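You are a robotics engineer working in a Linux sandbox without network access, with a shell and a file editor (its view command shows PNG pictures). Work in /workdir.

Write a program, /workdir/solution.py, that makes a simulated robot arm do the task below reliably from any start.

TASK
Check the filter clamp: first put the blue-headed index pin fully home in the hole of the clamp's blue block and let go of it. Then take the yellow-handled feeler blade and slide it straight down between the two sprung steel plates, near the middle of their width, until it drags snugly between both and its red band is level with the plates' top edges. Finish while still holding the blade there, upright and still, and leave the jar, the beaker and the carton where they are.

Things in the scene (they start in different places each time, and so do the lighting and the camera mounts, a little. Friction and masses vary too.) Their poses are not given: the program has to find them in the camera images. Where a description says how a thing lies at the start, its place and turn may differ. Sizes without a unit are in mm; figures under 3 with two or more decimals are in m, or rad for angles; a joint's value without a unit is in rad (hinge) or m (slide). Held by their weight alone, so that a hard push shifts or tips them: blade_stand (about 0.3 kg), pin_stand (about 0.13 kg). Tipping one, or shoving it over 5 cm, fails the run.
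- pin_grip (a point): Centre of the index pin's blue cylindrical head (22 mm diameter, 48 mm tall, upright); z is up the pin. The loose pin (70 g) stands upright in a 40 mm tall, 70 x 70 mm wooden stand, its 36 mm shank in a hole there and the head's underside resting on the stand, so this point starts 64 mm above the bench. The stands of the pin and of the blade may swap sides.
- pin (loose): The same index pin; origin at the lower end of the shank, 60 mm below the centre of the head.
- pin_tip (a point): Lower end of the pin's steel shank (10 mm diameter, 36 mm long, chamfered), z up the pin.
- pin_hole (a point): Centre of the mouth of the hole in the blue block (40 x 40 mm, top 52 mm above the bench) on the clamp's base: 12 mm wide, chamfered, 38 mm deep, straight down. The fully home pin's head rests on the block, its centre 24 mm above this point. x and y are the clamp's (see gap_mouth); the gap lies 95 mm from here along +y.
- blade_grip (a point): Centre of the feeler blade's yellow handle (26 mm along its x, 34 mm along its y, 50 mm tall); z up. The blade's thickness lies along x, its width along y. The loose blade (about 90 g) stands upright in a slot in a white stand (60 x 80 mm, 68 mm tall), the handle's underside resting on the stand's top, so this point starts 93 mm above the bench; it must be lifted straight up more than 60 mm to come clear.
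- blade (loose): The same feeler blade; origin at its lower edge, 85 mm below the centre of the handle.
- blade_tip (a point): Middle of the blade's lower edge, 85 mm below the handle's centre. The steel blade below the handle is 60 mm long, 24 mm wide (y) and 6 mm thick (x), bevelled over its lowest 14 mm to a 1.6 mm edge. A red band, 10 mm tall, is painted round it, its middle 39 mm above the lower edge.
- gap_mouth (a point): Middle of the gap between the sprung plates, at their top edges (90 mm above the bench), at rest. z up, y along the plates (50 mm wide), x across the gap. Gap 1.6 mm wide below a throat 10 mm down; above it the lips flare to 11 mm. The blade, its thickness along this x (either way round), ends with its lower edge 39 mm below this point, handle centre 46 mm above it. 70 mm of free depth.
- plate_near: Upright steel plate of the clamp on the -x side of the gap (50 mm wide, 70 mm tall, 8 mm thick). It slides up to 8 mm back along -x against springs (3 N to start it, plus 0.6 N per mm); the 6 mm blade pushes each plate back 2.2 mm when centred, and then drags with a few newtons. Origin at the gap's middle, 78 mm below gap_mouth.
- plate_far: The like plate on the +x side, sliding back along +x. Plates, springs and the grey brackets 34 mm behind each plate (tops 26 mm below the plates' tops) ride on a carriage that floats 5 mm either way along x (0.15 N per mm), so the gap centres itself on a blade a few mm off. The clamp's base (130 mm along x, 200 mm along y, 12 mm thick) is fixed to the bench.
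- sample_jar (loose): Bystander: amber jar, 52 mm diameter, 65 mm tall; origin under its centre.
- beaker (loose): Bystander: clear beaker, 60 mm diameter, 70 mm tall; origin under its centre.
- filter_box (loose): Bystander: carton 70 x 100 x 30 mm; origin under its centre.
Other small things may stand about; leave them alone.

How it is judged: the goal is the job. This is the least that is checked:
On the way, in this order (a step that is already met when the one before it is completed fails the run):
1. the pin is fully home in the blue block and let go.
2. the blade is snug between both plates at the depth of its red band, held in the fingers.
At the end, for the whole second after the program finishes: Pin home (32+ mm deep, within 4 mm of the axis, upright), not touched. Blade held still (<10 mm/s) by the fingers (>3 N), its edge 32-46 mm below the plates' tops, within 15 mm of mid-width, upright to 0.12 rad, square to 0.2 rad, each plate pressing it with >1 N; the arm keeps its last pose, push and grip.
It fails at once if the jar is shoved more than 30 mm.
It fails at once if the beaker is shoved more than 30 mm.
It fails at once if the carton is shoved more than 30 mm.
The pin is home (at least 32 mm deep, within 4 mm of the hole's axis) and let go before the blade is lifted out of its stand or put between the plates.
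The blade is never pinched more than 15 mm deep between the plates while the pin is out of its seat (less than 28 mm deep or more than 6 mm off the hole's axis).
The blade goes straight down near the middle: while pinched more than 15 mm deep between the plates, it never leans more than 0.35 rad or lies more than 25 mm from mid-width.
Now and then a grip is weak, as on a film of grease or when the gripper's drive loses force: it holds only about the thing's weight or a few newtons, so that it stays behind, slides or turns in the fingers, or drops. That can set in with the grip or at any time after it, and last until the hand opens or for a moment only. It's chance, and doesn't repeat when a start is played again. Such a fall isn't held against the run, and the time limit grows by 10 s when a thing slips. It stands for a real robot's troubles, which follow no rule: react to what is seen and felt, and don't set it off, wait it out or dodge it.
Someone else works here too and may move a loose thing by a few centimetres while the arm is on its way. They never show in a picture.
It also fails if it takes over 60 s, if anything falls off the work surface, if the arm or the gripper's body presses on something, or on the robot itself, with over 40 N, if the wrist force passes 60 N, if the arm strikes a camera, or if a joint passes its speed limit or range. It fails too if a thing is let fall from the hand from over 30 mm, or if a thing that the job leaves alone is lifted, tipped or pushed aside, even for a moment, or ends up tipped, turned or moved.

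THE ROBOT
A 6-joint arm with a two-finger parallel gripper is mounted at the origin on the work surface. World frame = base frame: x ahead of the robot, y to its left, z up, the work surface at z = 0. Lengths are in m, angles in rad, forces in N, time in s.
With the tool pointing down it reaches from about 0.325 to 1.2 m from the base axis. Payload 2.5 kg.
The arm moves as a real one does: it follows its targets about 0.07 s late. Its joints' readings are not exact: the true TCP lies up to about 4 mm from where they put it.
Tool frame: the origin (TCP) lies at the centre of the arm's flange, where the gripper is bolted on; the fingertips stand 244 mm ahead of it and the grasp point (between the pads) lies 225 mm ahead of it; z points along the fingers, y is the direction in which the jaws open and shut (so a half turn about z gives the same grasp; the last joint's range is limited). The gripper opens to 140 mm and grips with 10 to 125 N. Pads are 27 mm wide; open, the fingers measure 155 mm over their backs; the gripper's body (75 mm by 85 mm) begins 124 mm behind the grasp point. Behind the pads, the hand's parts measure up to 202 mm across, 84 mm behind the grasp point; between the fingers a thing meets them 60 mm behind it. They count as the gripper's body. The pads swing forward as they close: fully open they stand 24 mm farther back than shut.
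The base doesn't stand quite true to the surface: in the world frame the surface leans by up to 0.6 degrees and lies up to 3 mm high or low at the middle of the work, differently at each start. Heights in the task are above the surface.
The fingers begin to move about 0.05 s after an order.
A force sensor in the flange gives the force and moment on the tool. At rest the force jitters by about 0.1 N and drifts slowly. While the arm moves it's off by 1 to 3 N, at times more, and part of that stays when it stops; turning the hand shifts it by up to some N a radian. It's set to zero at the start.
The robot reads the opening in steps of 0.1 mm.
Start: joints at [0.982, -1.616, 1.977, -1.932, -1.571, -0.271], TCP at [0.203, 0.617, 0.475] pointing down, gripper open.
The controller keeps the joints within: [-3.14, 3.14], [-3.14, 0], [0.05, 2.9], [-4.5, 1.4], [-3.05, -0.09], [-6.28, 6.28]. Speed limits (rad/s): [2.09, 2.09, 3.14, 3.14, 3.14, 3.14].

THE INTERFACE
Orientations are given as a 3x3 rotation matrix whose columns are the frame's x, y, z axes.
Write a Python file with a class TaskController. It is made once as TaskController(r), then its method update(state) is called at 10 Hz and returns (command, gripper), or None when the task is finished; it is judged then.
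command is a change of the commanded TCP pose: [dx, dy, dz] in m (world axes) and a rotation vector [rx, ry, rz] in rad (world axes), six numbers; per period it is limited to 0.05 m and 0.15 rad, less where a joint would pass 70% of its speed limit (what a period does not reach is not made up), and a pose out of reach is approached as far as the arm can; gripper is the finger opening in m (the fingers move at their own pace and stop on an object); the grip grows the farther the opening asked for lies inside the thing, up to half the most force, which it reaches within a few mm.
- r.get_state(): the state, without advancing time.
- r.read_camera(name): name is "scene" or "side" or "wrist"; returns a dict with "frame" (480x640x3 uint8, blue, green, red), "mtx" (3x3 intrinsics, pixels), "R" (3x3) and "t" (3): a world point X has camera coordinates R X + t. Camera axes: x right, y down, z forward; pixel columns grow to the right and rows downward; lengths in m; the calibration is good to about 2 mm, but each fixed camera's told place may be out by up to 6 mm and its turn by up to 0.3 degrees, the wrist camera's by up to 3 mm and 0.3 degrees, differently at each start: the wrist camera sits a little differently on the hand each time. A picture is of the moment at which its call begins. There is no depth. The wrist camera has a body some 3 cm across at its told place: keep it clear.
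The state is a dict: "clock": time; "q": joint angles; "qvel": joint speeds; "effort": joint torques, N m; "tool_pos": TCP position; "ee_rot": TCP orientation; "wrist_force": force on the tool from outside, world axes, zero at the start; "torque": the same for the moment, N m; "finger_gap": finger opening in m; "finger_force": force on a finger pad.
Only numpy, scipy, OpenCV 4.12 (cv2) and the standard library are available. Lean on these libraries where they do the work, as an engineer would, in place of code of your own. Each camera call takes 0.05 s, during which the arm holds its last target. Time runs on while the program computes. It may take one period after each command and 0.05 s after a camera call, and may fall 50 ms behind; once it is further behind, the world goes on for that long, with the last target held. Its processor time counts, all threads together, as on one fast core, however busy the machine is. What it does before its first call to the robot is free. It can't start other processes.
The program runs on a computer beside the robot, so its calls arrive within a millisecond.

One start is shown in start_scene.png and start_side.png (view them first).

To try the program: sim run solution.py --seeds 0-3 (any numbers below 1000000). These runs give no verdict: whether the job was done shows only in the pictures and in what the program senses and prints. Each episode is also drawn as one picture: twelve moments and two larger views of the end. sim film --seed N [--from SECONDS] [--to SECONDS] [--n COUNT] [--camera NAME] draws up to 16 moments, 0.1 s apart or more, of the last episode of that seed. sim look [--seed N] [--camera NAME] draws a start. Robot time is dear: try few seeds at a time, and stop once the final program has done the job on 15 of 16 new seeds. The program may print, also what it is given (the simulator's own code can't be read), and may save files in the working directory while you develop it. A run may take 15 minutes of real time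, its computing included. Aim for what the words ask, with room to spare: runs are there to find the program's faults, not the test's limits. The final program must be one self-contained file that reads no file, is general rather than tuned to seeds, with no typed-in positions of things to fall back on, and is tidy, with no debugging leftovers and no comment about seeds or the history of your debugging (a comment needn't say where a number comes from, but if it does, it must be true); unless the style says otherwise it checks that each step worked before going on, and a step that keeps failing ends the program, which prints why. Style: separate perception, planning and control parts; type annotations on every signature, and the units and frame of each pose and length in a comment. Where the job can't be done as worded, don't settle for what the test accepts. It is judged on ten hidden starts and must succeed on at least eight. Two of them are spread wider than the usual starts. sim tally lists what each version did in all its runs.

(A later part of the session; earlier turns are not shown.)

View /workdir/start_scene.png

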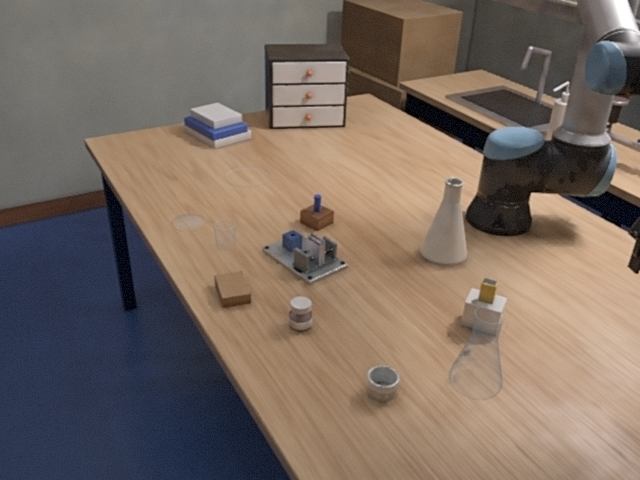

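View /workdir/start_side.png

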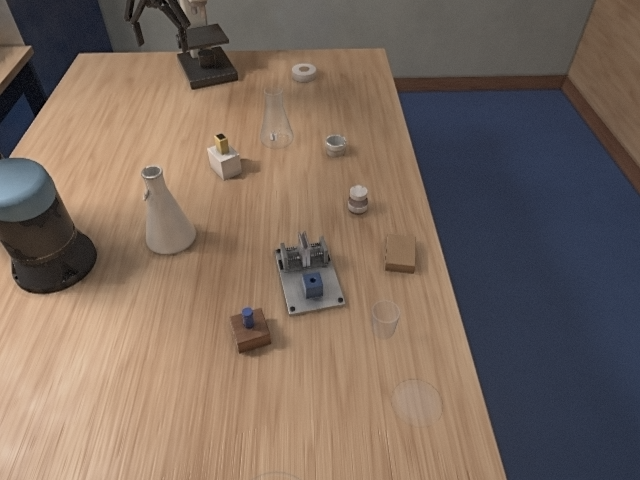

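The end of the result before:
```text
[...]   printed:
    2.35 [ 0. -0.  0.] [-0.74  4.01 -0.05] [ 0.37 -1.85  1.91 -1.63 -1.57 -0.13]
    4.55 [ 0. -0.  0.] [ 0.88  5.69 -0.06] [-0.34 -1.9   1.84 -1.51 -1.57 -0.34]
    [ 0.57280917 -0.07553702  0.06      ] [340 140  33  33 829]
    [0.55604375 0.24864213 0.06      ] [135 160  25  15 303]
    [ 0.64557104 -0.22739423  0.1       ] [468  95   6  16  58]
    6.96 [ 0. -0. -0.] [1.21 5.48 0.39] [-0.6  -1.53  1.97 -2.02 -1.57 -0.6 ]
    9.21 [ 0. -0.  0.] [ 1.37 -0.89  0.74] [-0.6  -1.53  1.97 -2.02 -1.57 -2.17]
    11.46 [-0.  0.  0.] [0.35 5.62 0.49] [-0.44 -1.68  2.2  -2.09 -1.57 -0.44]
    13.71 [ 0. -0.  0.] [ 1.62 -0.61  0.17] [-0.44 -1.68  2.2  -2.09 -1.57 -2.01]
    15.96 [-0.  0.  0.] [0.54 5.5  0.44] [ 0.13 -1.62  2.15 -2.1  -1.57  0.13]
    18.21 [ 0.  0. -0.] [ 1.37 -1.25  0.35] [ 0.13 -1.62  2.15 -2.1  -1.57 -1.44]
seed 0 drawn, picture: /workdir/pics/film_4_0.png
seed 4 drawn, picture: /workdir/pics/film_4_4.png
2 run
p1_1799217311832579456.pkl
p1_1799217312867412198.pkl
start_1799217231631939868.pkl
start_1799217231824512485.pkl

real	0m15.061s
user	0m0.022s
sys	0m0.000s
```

```bash
cd /workdir; cat > t2.py <<'E'
import cv2,numpy as np,pickle,glob
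for k,f in enumerate(sorted(glob.glob('data/p1*'))):
    L,tr=pickle.load(open(f,'rb'))
    I=[c['frame'] for n,s,c in L][3:]
    cv2.imwrite('ab'[k]+'.png',np.vstack([np.hstack(I[i:i+3]) for i in (0,3,6)]))
E
python3 t2.py
```

View /workdir/a.png

View /workdir/b.png

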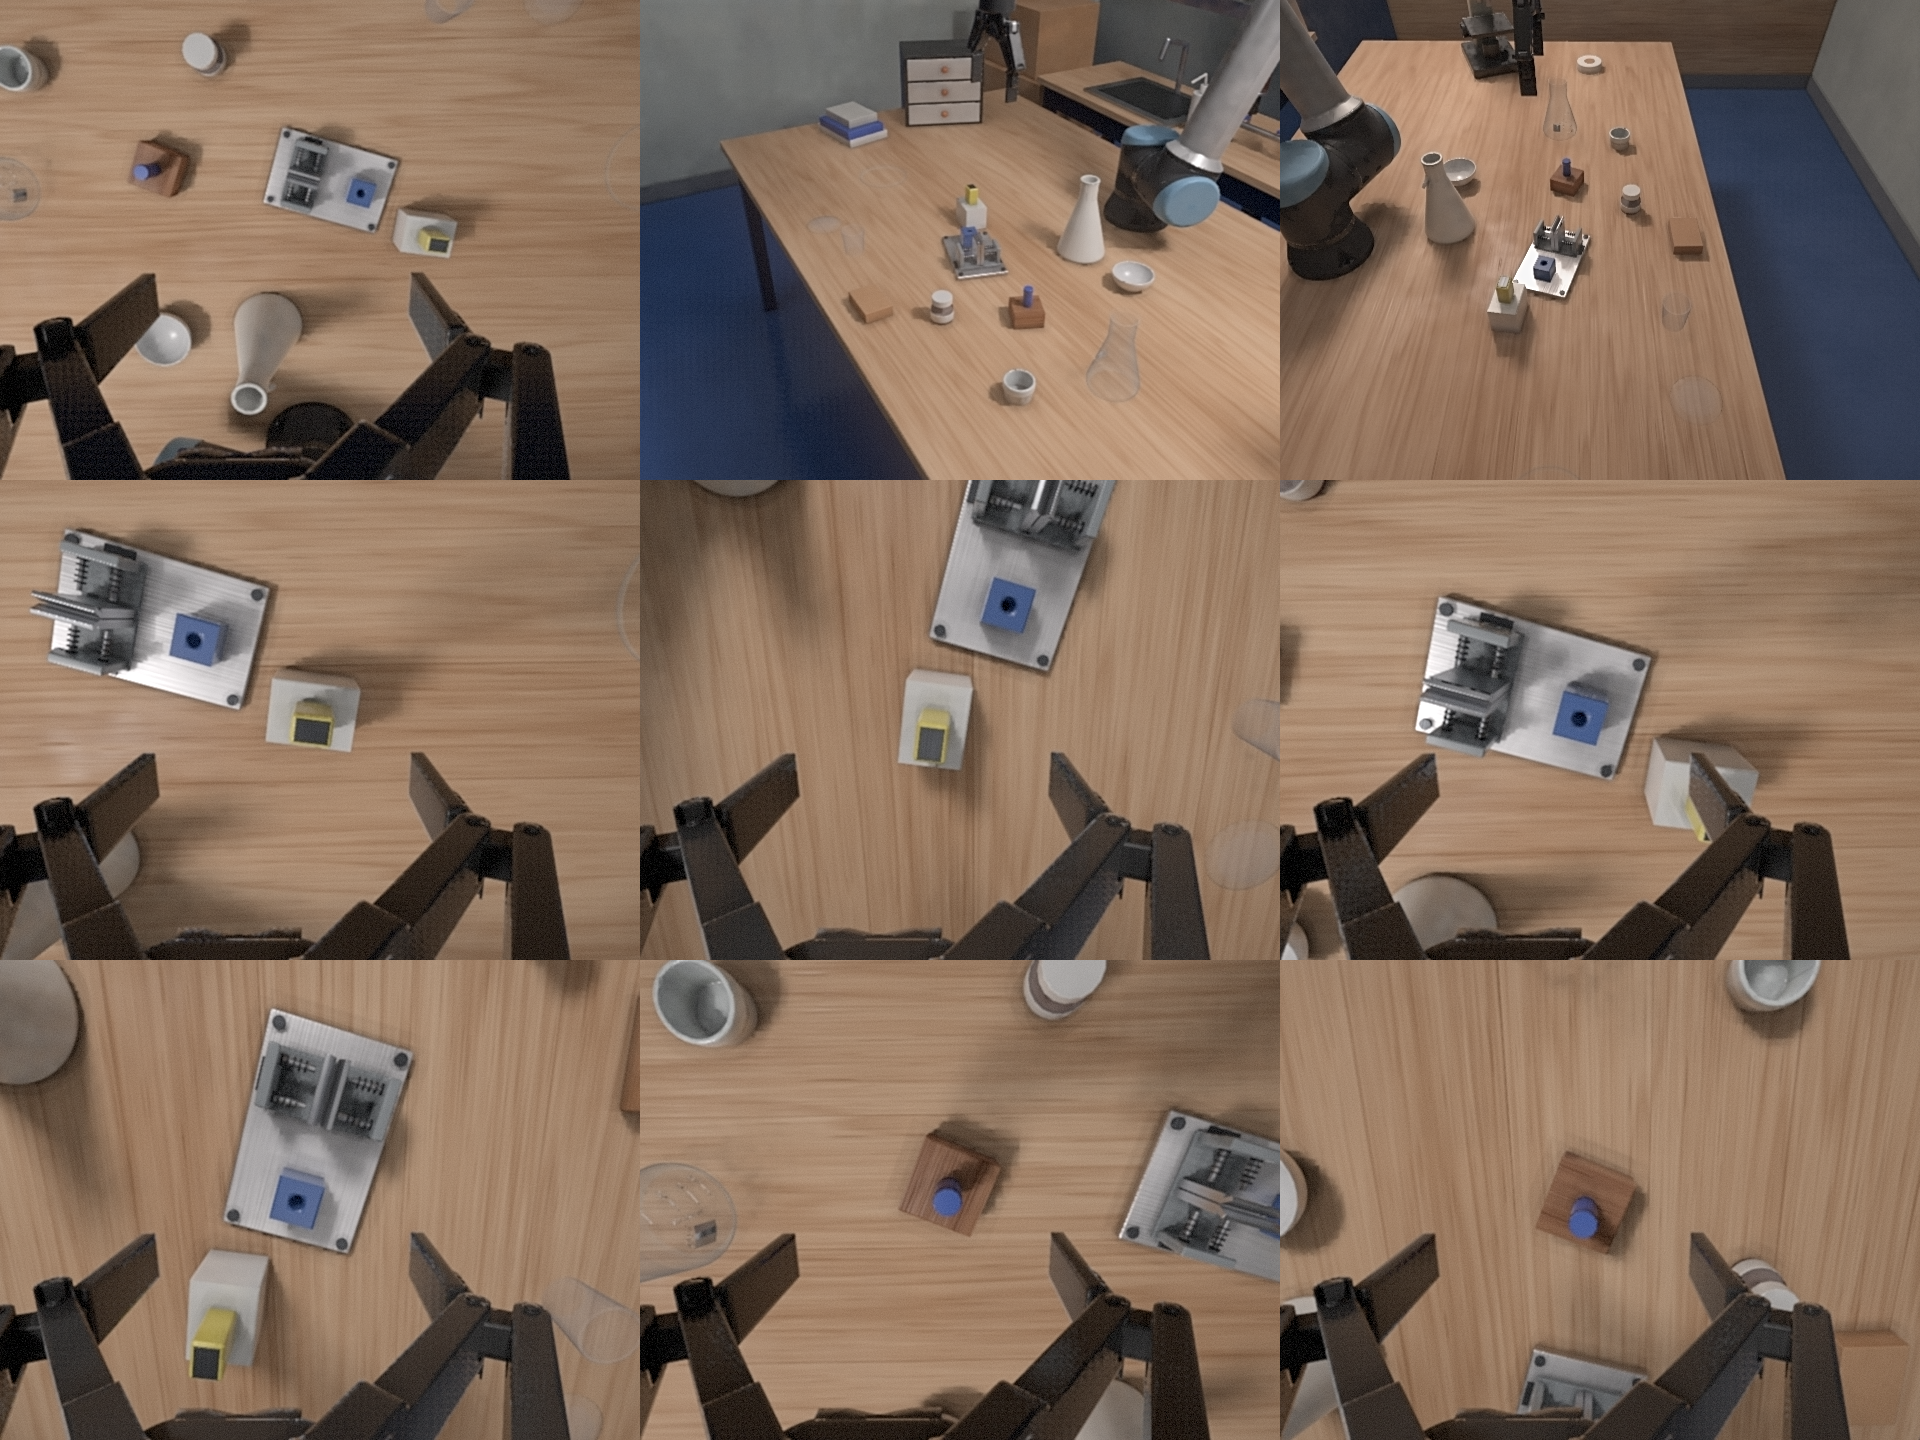

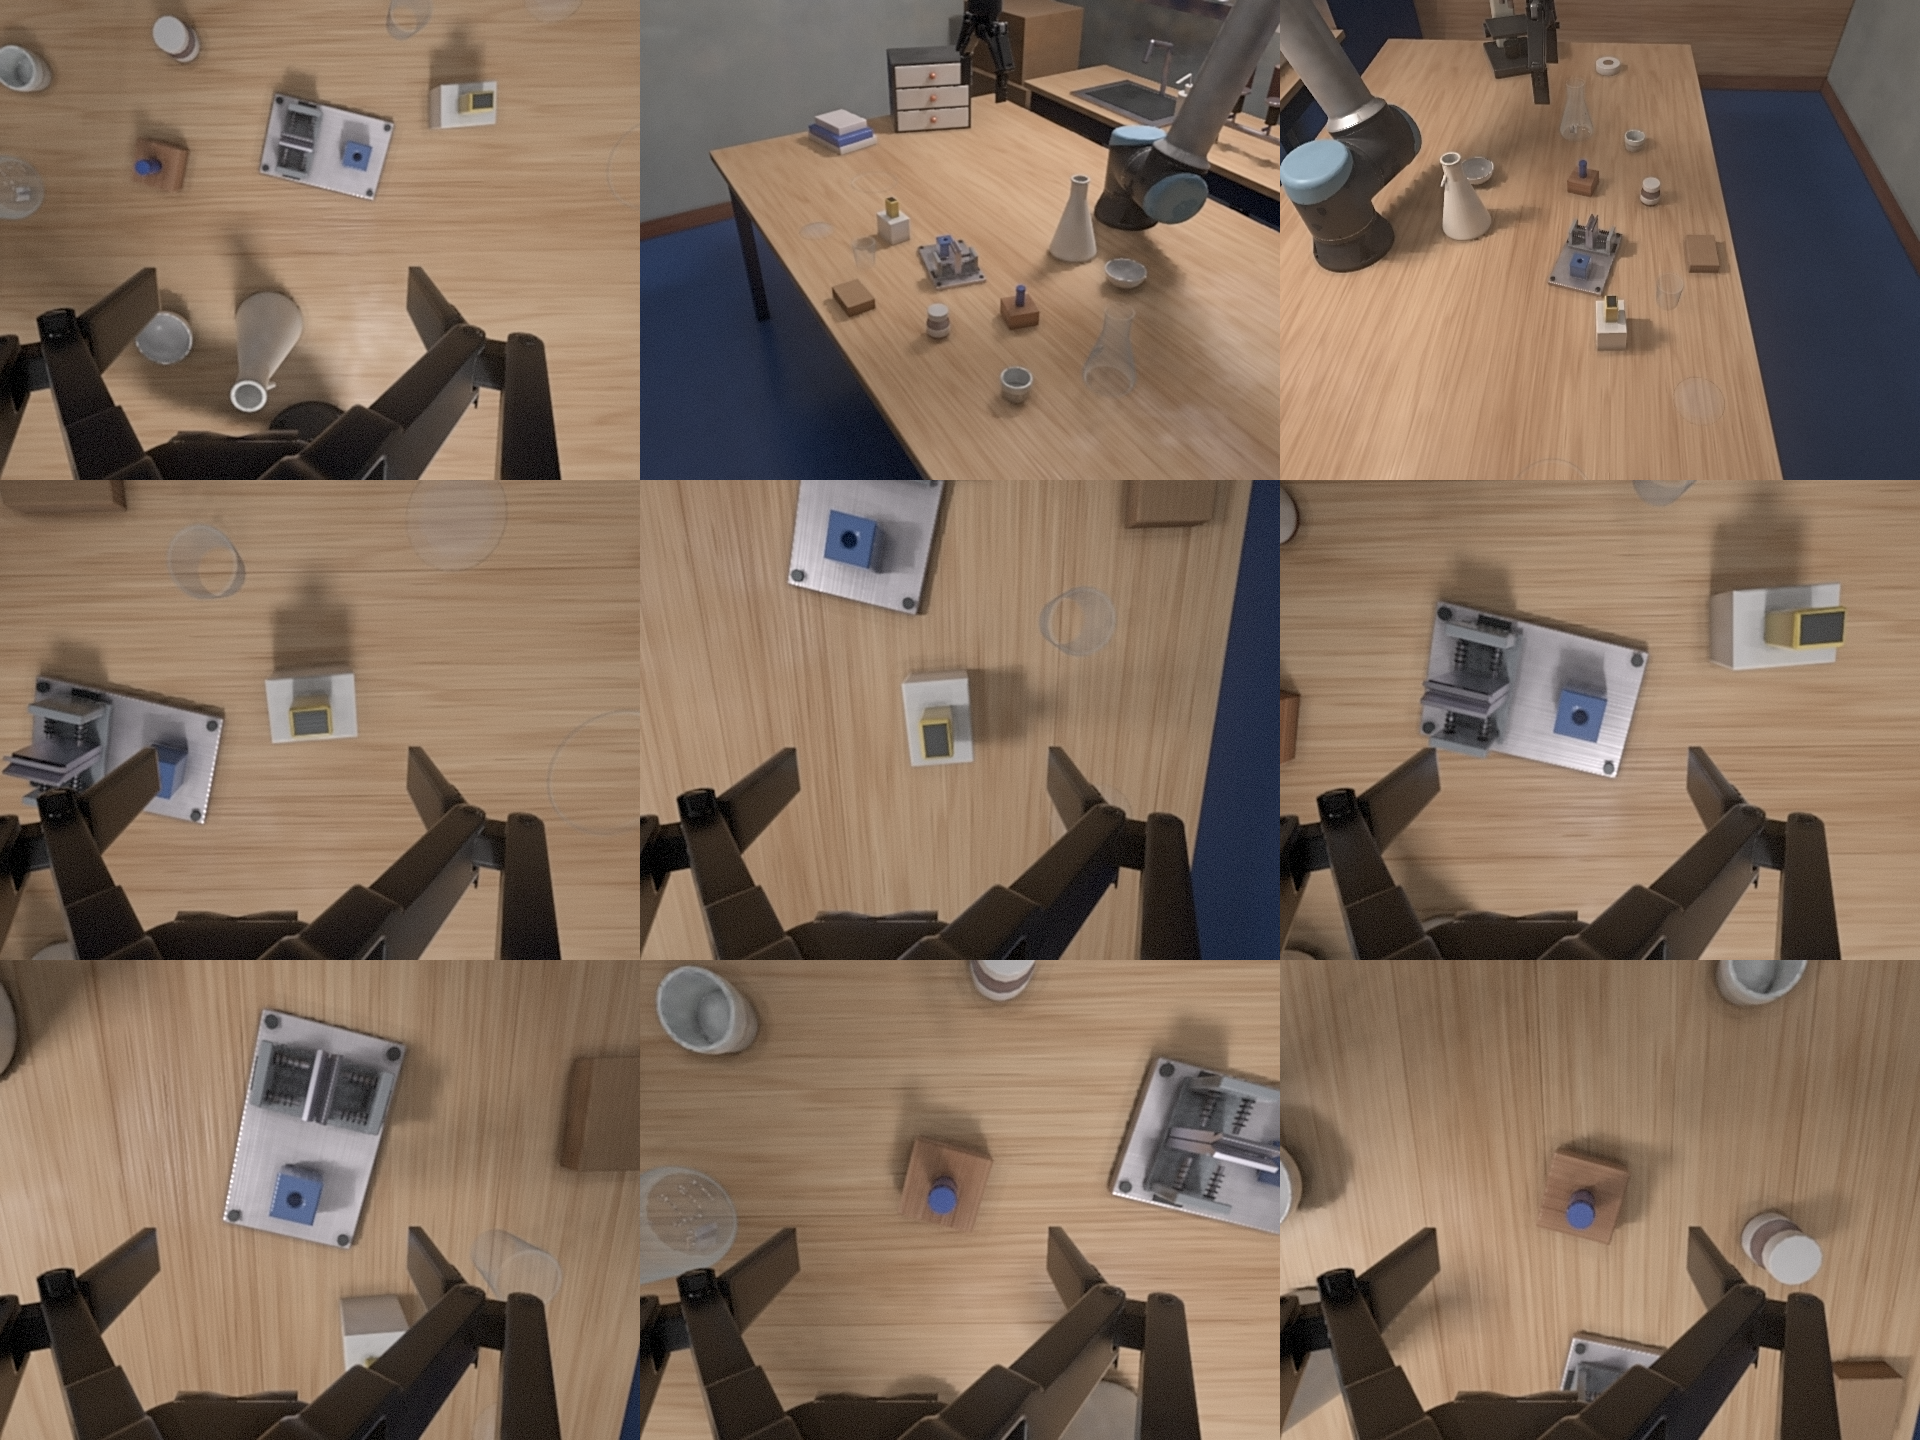

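```bash
cd /workdir; cat > t2.py <<'E'
import cv2,numpy as np,pickle,glob
rows=[]
for k,f in enumerate(sorted(glob.glob('data/p1*'))):
    L,tr=pickle.load(open(f,'rb'))
    I=[c['frame'] for n,s,c in L][3:]
    cr=[I[4][180:300,245:365],I[6][180:300,240:360],I[6][60:180,265:385],I[8][175:295,245:365]]
    rows.append(np.hstack([cv2.resize(c,None,fx=4,fy=4,interpolation=cv2.INTER_CUBIC) for c in cr]))
    lab=[cv2.cvtColor(c,cv2.COLOR_BGR2Lab) for c in cr]
    rows.append(np.hstack([cv2.resize(cv2.cvtColor(np.clip((c[...,2].astype(int)-128)*3+128,0,255).astype('uint8'),cv2.COLOR_GRAY2BGR),None,fx=4,fy=4,interpolation=cv2.INTER_NEAREST) for c in lab]))
cv2.imwrite('a.png',np.vstack(rows))
E
python3 t2.py
```

View /workdir/a.png

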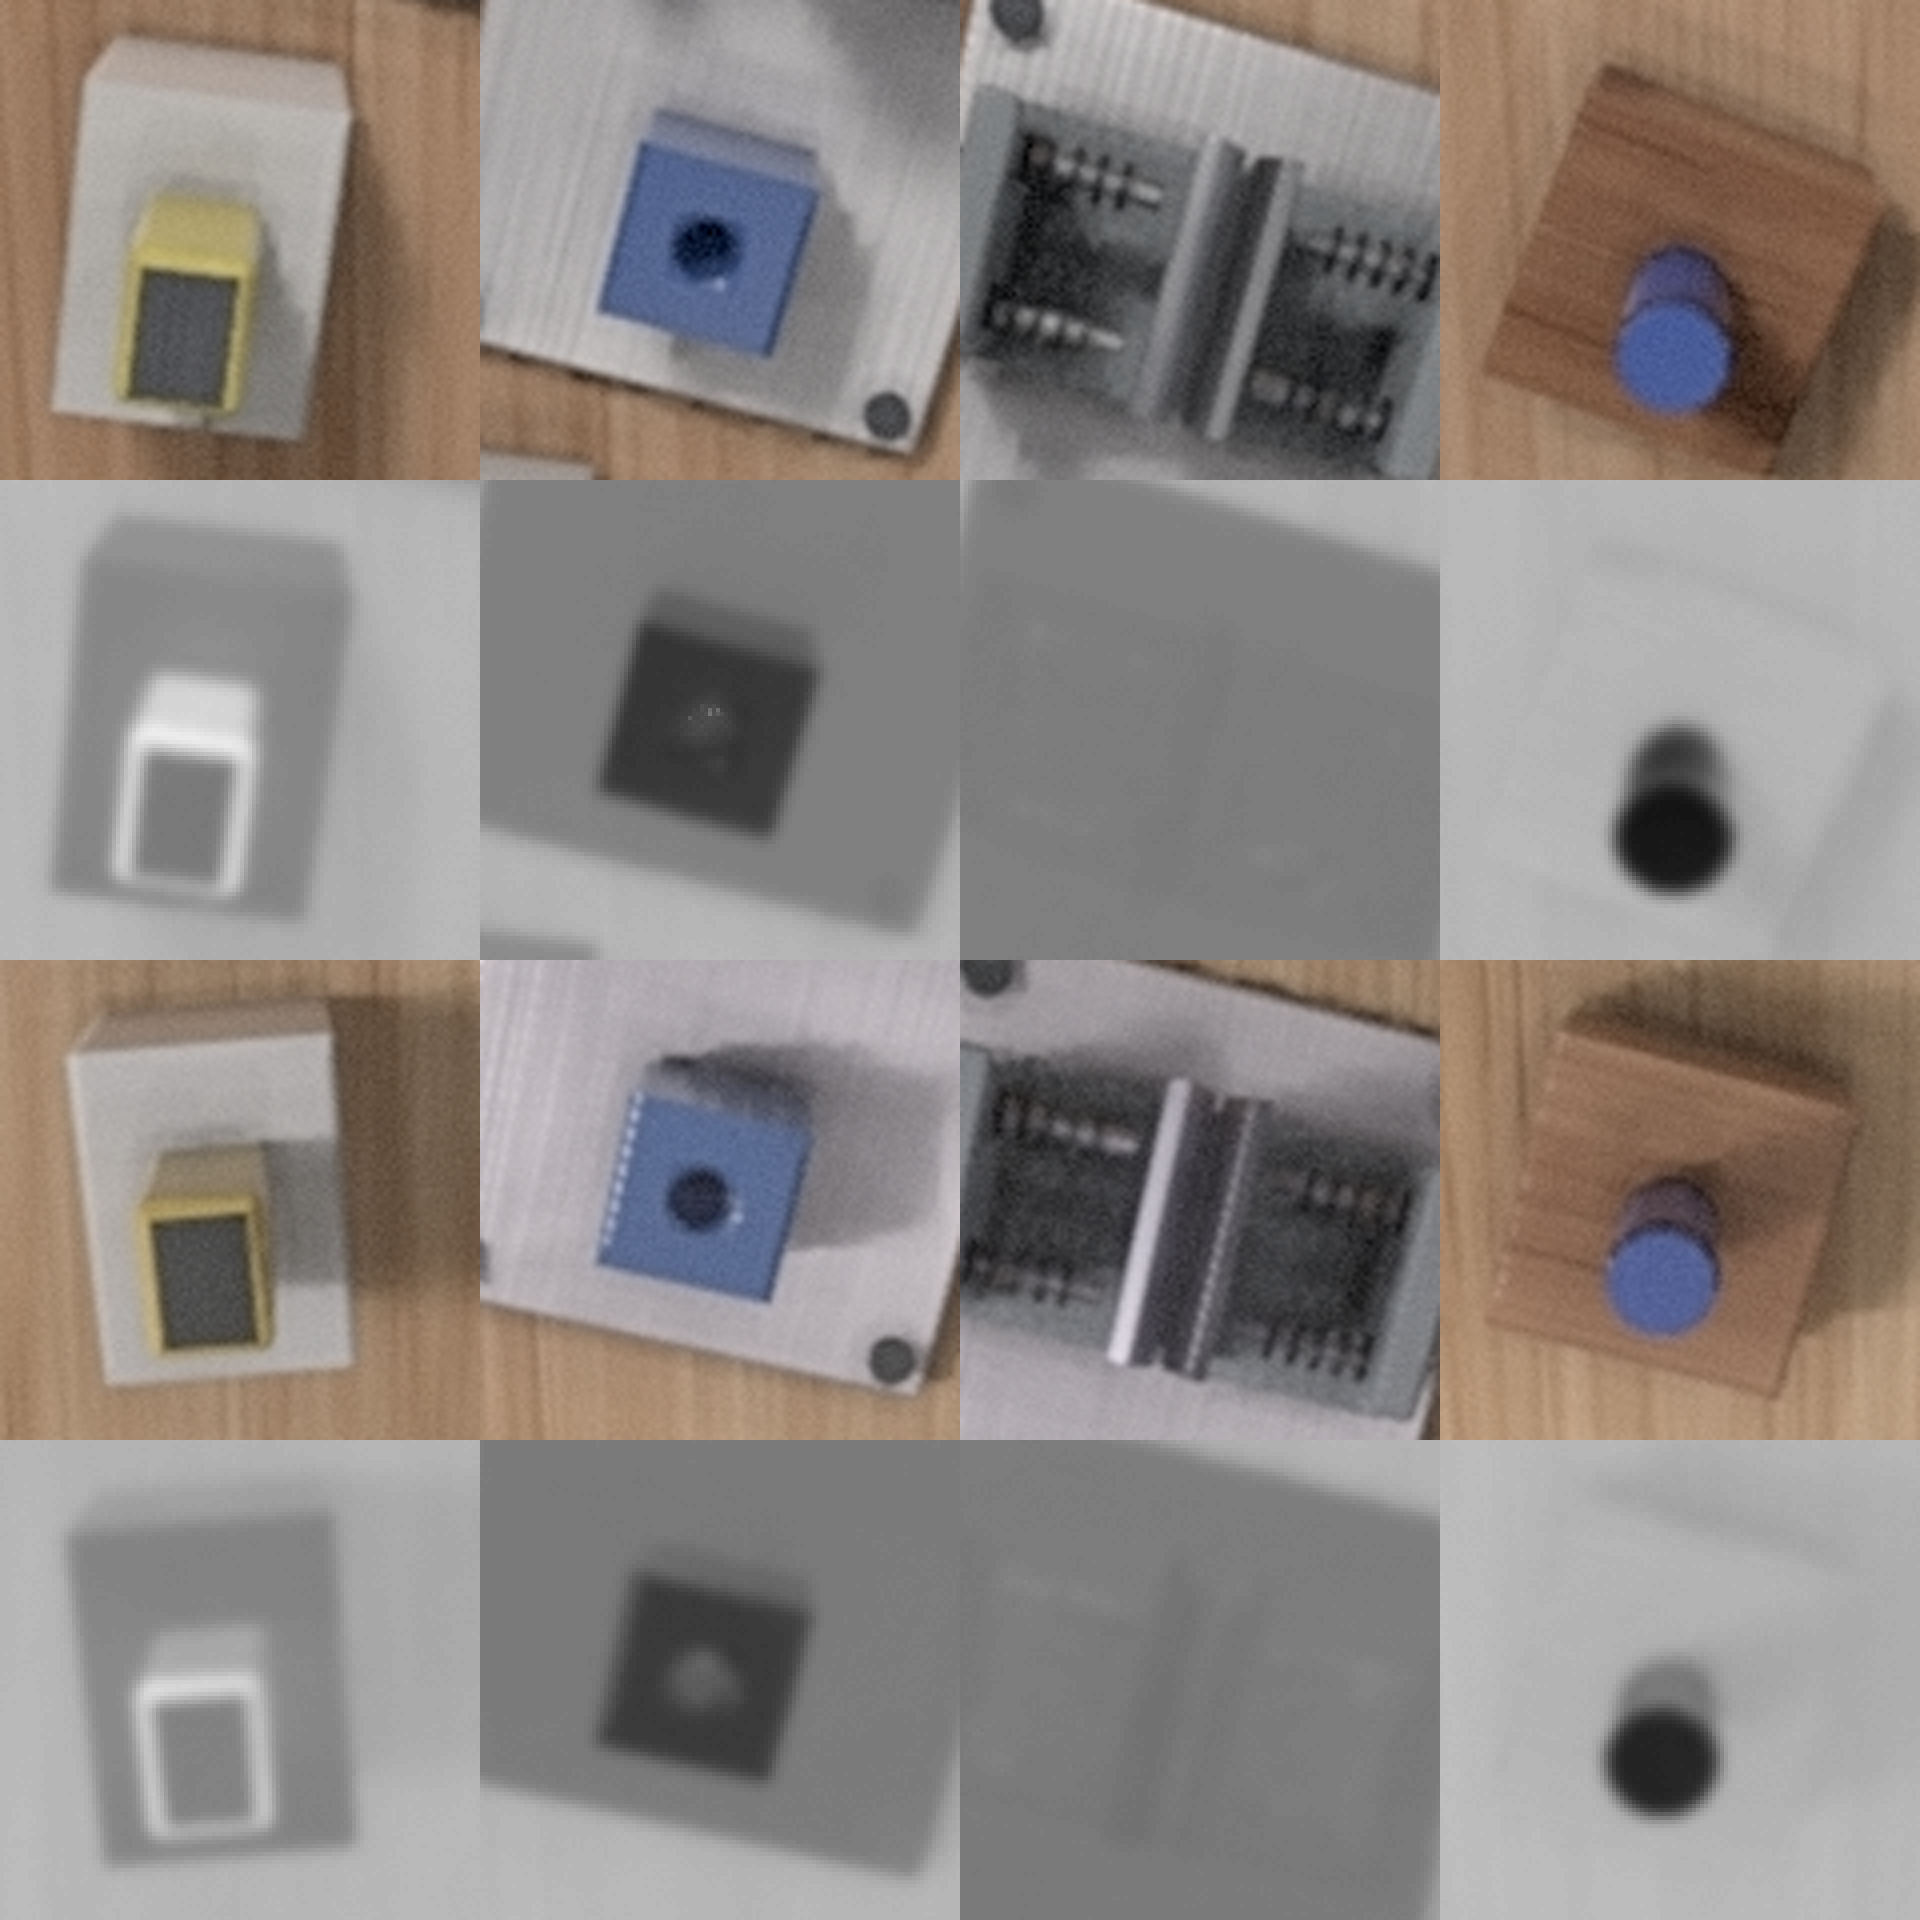

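```bash
cd /workdir; cat > t3.py <<'E'
import cv2,numpy as np,pickle,glob
# top-down rectification of the saved views at chosen heights, in the clamp / handle frame
def rect(c,p,yaw,z,w,h,s=4):
    u,v=np.meshgrid((np.arange(w*s)-w*s/2)/s/1e3,-(np.arange(h*s)-h*s/2)/s/1e3)
    X=np.stack([p[0]+u*np.cos(yaw)-v*np.sin(yaw),p[1]+u*np.sin(yaw)+v*np.cos(yaw),z+0*u],-1)
    q=(X@c['R'].T+c['t'])@c['mtx'].T;q=(q[...,:2]/q[...,2:]).astype('f4')
    I=cv2.remap(c['frame'],q[...,0],q[...,1],cv2.INTER_CUBIC)
    for k in range(-200,200,10):
        cv2.line(I,(w*s//2+k*s,0),(w*s//2+k*s,h*s),(0,255,0) if k==0 else (0,120,120),1);cv2.line(I,(0,h*s//2+k*s),(w*s,h*s//2+k*s),(0,255,0) if k==0 else (0,120,120),1)
    return I
def bp(c,px,z):
    o=-c['R'].T@c['t'];v=c['R'].T@np.linalg.inv(c['mtx'])@[*px,1];return o+v*(z-o[2])/v[2]
L,tr=pickle.load(open(sorted(glob.glob('data/p1*'))[0],'rb'))
c=L[9][2];h=bp(c,(296.3,242),.052);a=bp(c,(233,255),.014);b=bp(c,(279,62),.014);yaw=np.arctan2(*(b-a)[1::-1])-np.pi/2
print(h,yaw)
A=rect(c,h,yaw,.012,180,330);B=rect(c,h,yaw,.09,180,330)
c=L[7][2];C=rect(c,bp(c,(292,264),.118),-.12,.118,45,82.5,16)
cv2.imwrite('a.png',np.hstack([A,B,C]))
E
python3 t3.py
```

View /workdir/a.png

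```text
[ 0.51614069 -0.08827892  0.052     ] -0.27734949036778445
Traceback (most recent call last):
  File "/workdir/t3.py", line 17, in <module>
    c=L[7][2];C=rect(c,bp(c,(292,264),.118),-.12,.118,45,82.5,16)
                ~~~~^^^^^^^^^^^^^^^^^^^^^^^^^^^^^^^^^^^^^^^^^^^^^
  File "/workdir/t3.py", line 9, in rect
    cv2.line(I,(w*s//2+k*s,0),(w*s//2+k*s,h*s),(0,255,0) if k==0 else (0,120,120),1);cv2.line(I,(0,h*s//2+k*s),(w*s,h*s//2+k*s),(0,255,0) if k==0 else (0,120,120),1)
    ~~~~~~~~^^^^^^^^^^^^^^^^^^^^^^^^^^^^^^^^^^^^^^^^^^^^^^^^^^^^^^^^^^^^^^^^^^^^^^^^
cv2.error: OpenCV(4.12.0) :-1: error: (-5:Bad argument) in function 'line'
> Overload resolution failed:
>  - Can't parse 'pt2'. Sequence item with index 1 has a wrong type
>  - Can't parse 'pt2'. Sequence item with index 1 has a wrong type
```

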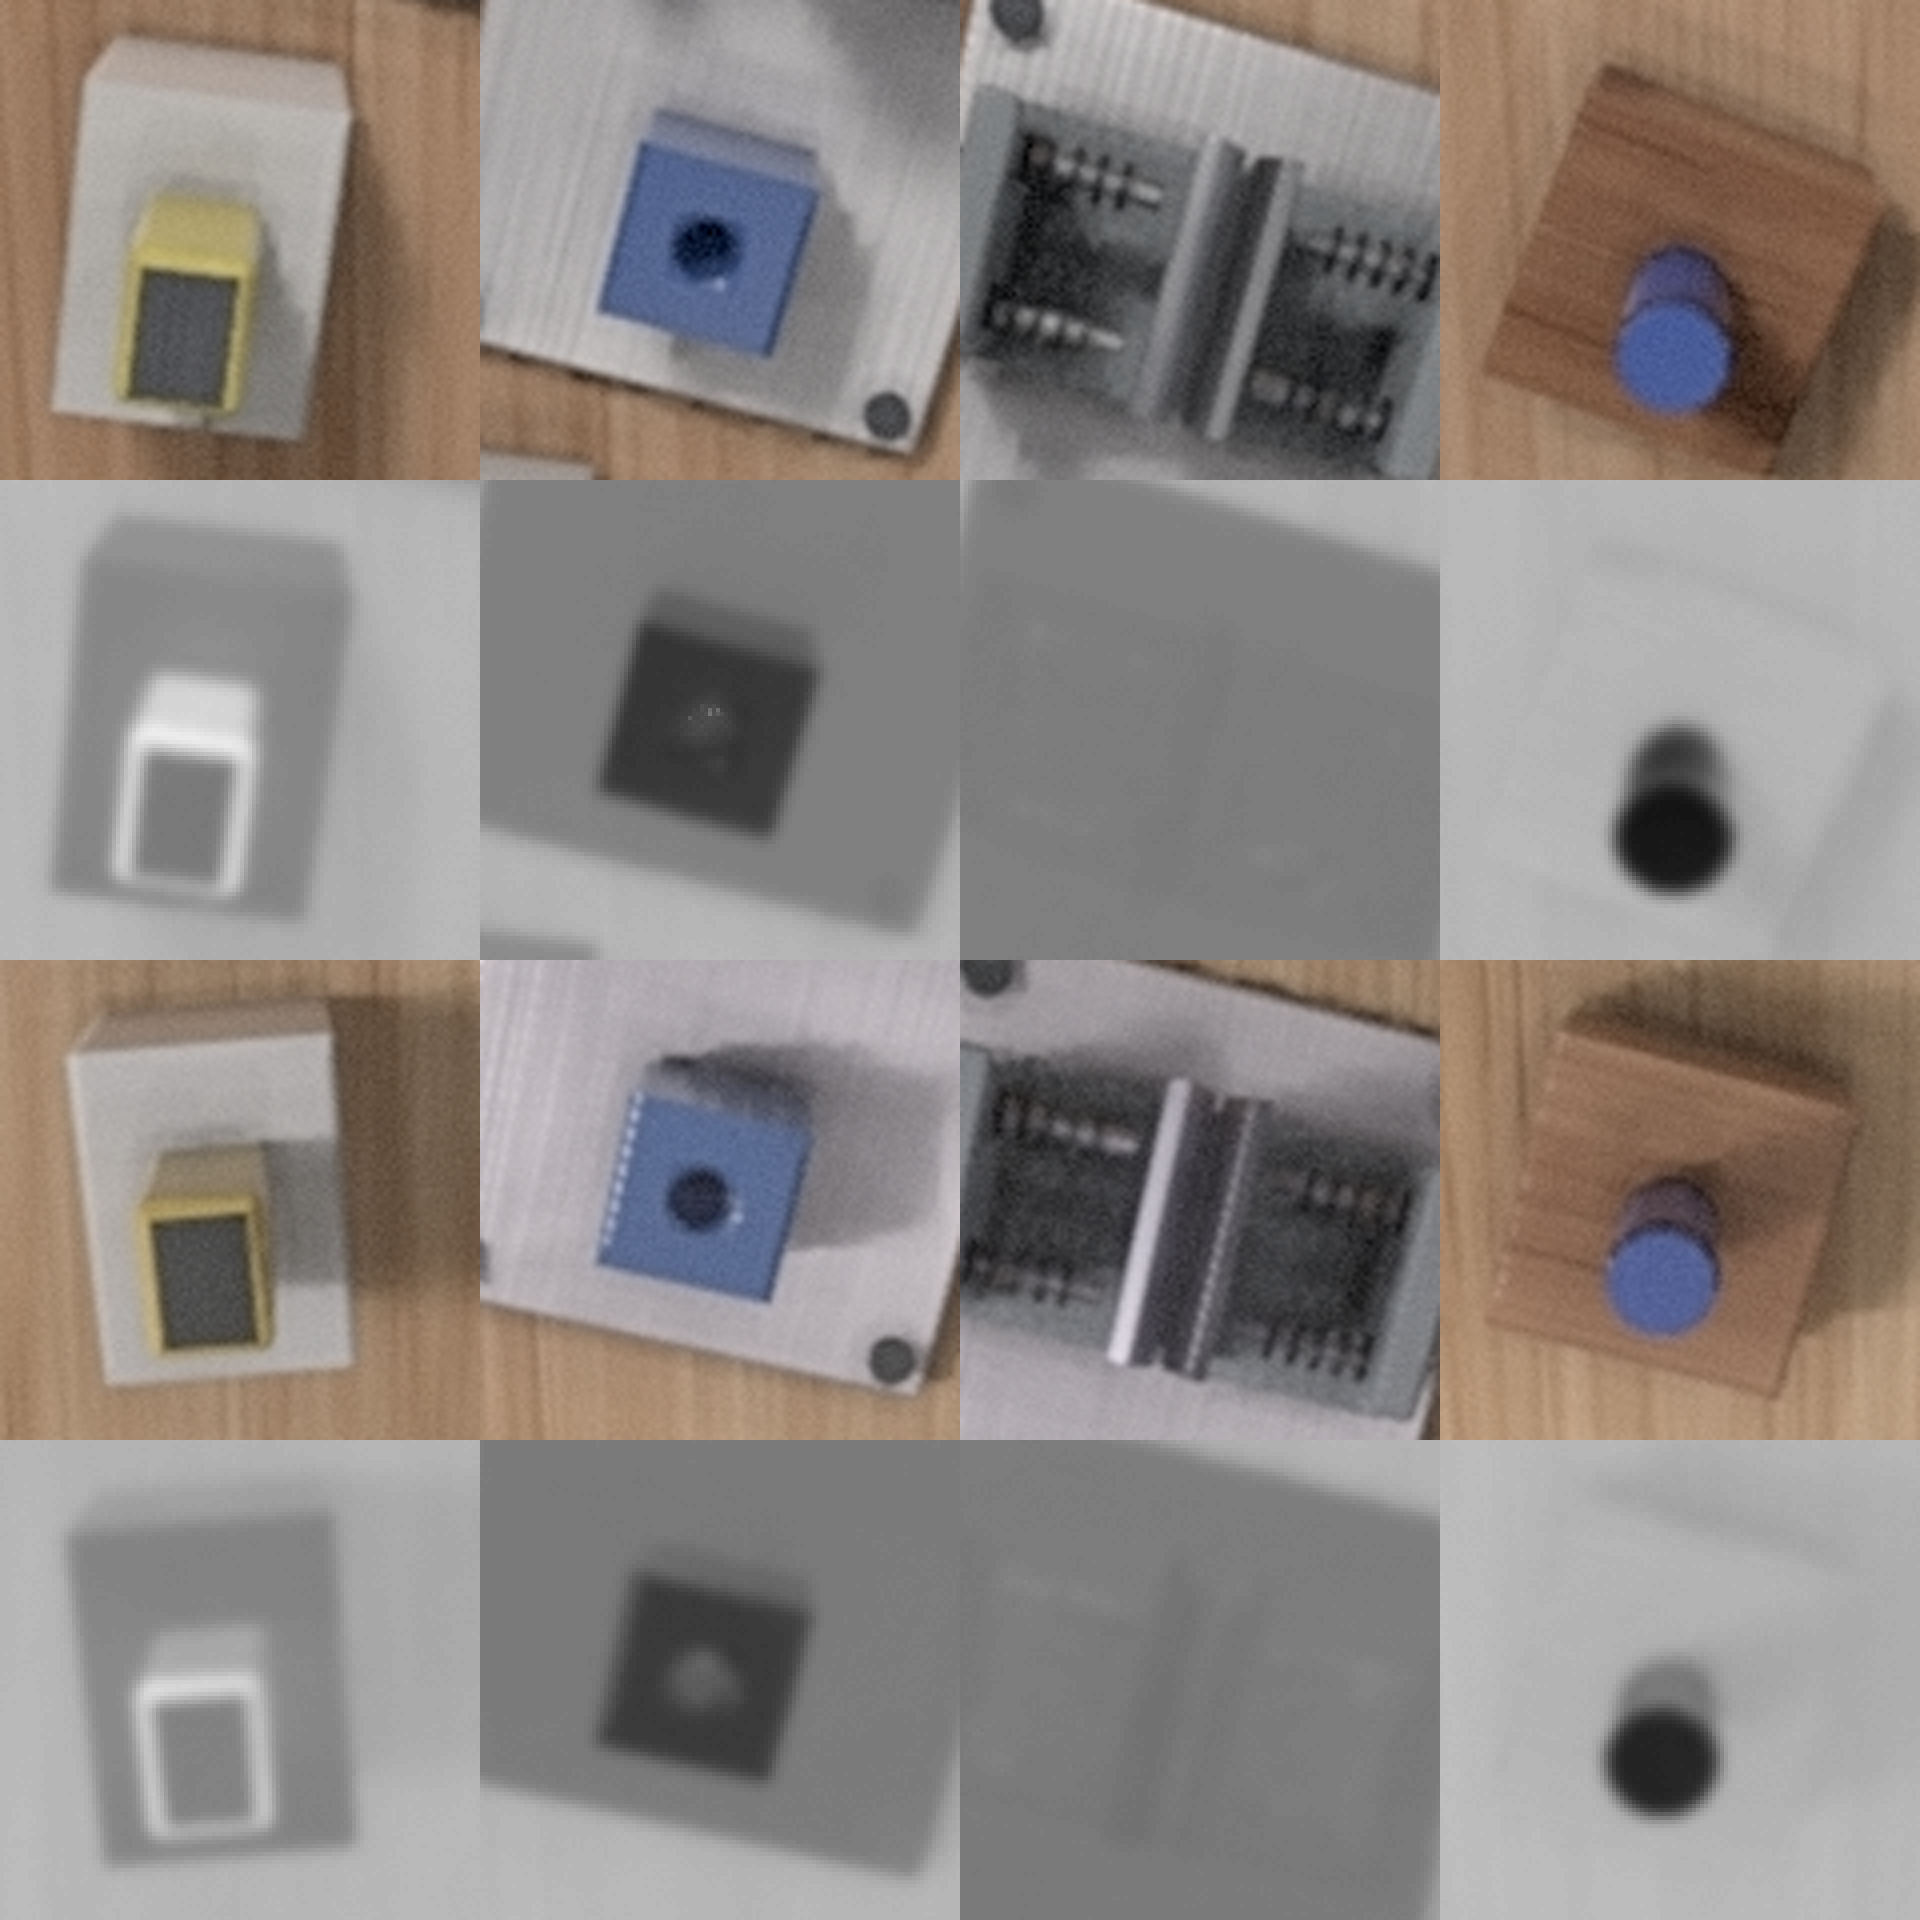

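```bash
cd /workdir; sed -i 's/180,330/180,320/g; s/45,82.5/45,80/' t3.py; python3 t3.py
```

View /workdir/a.png

```text
[ 0.51614069 -0.08827892  0.052     ] -0.27734949036778445
```

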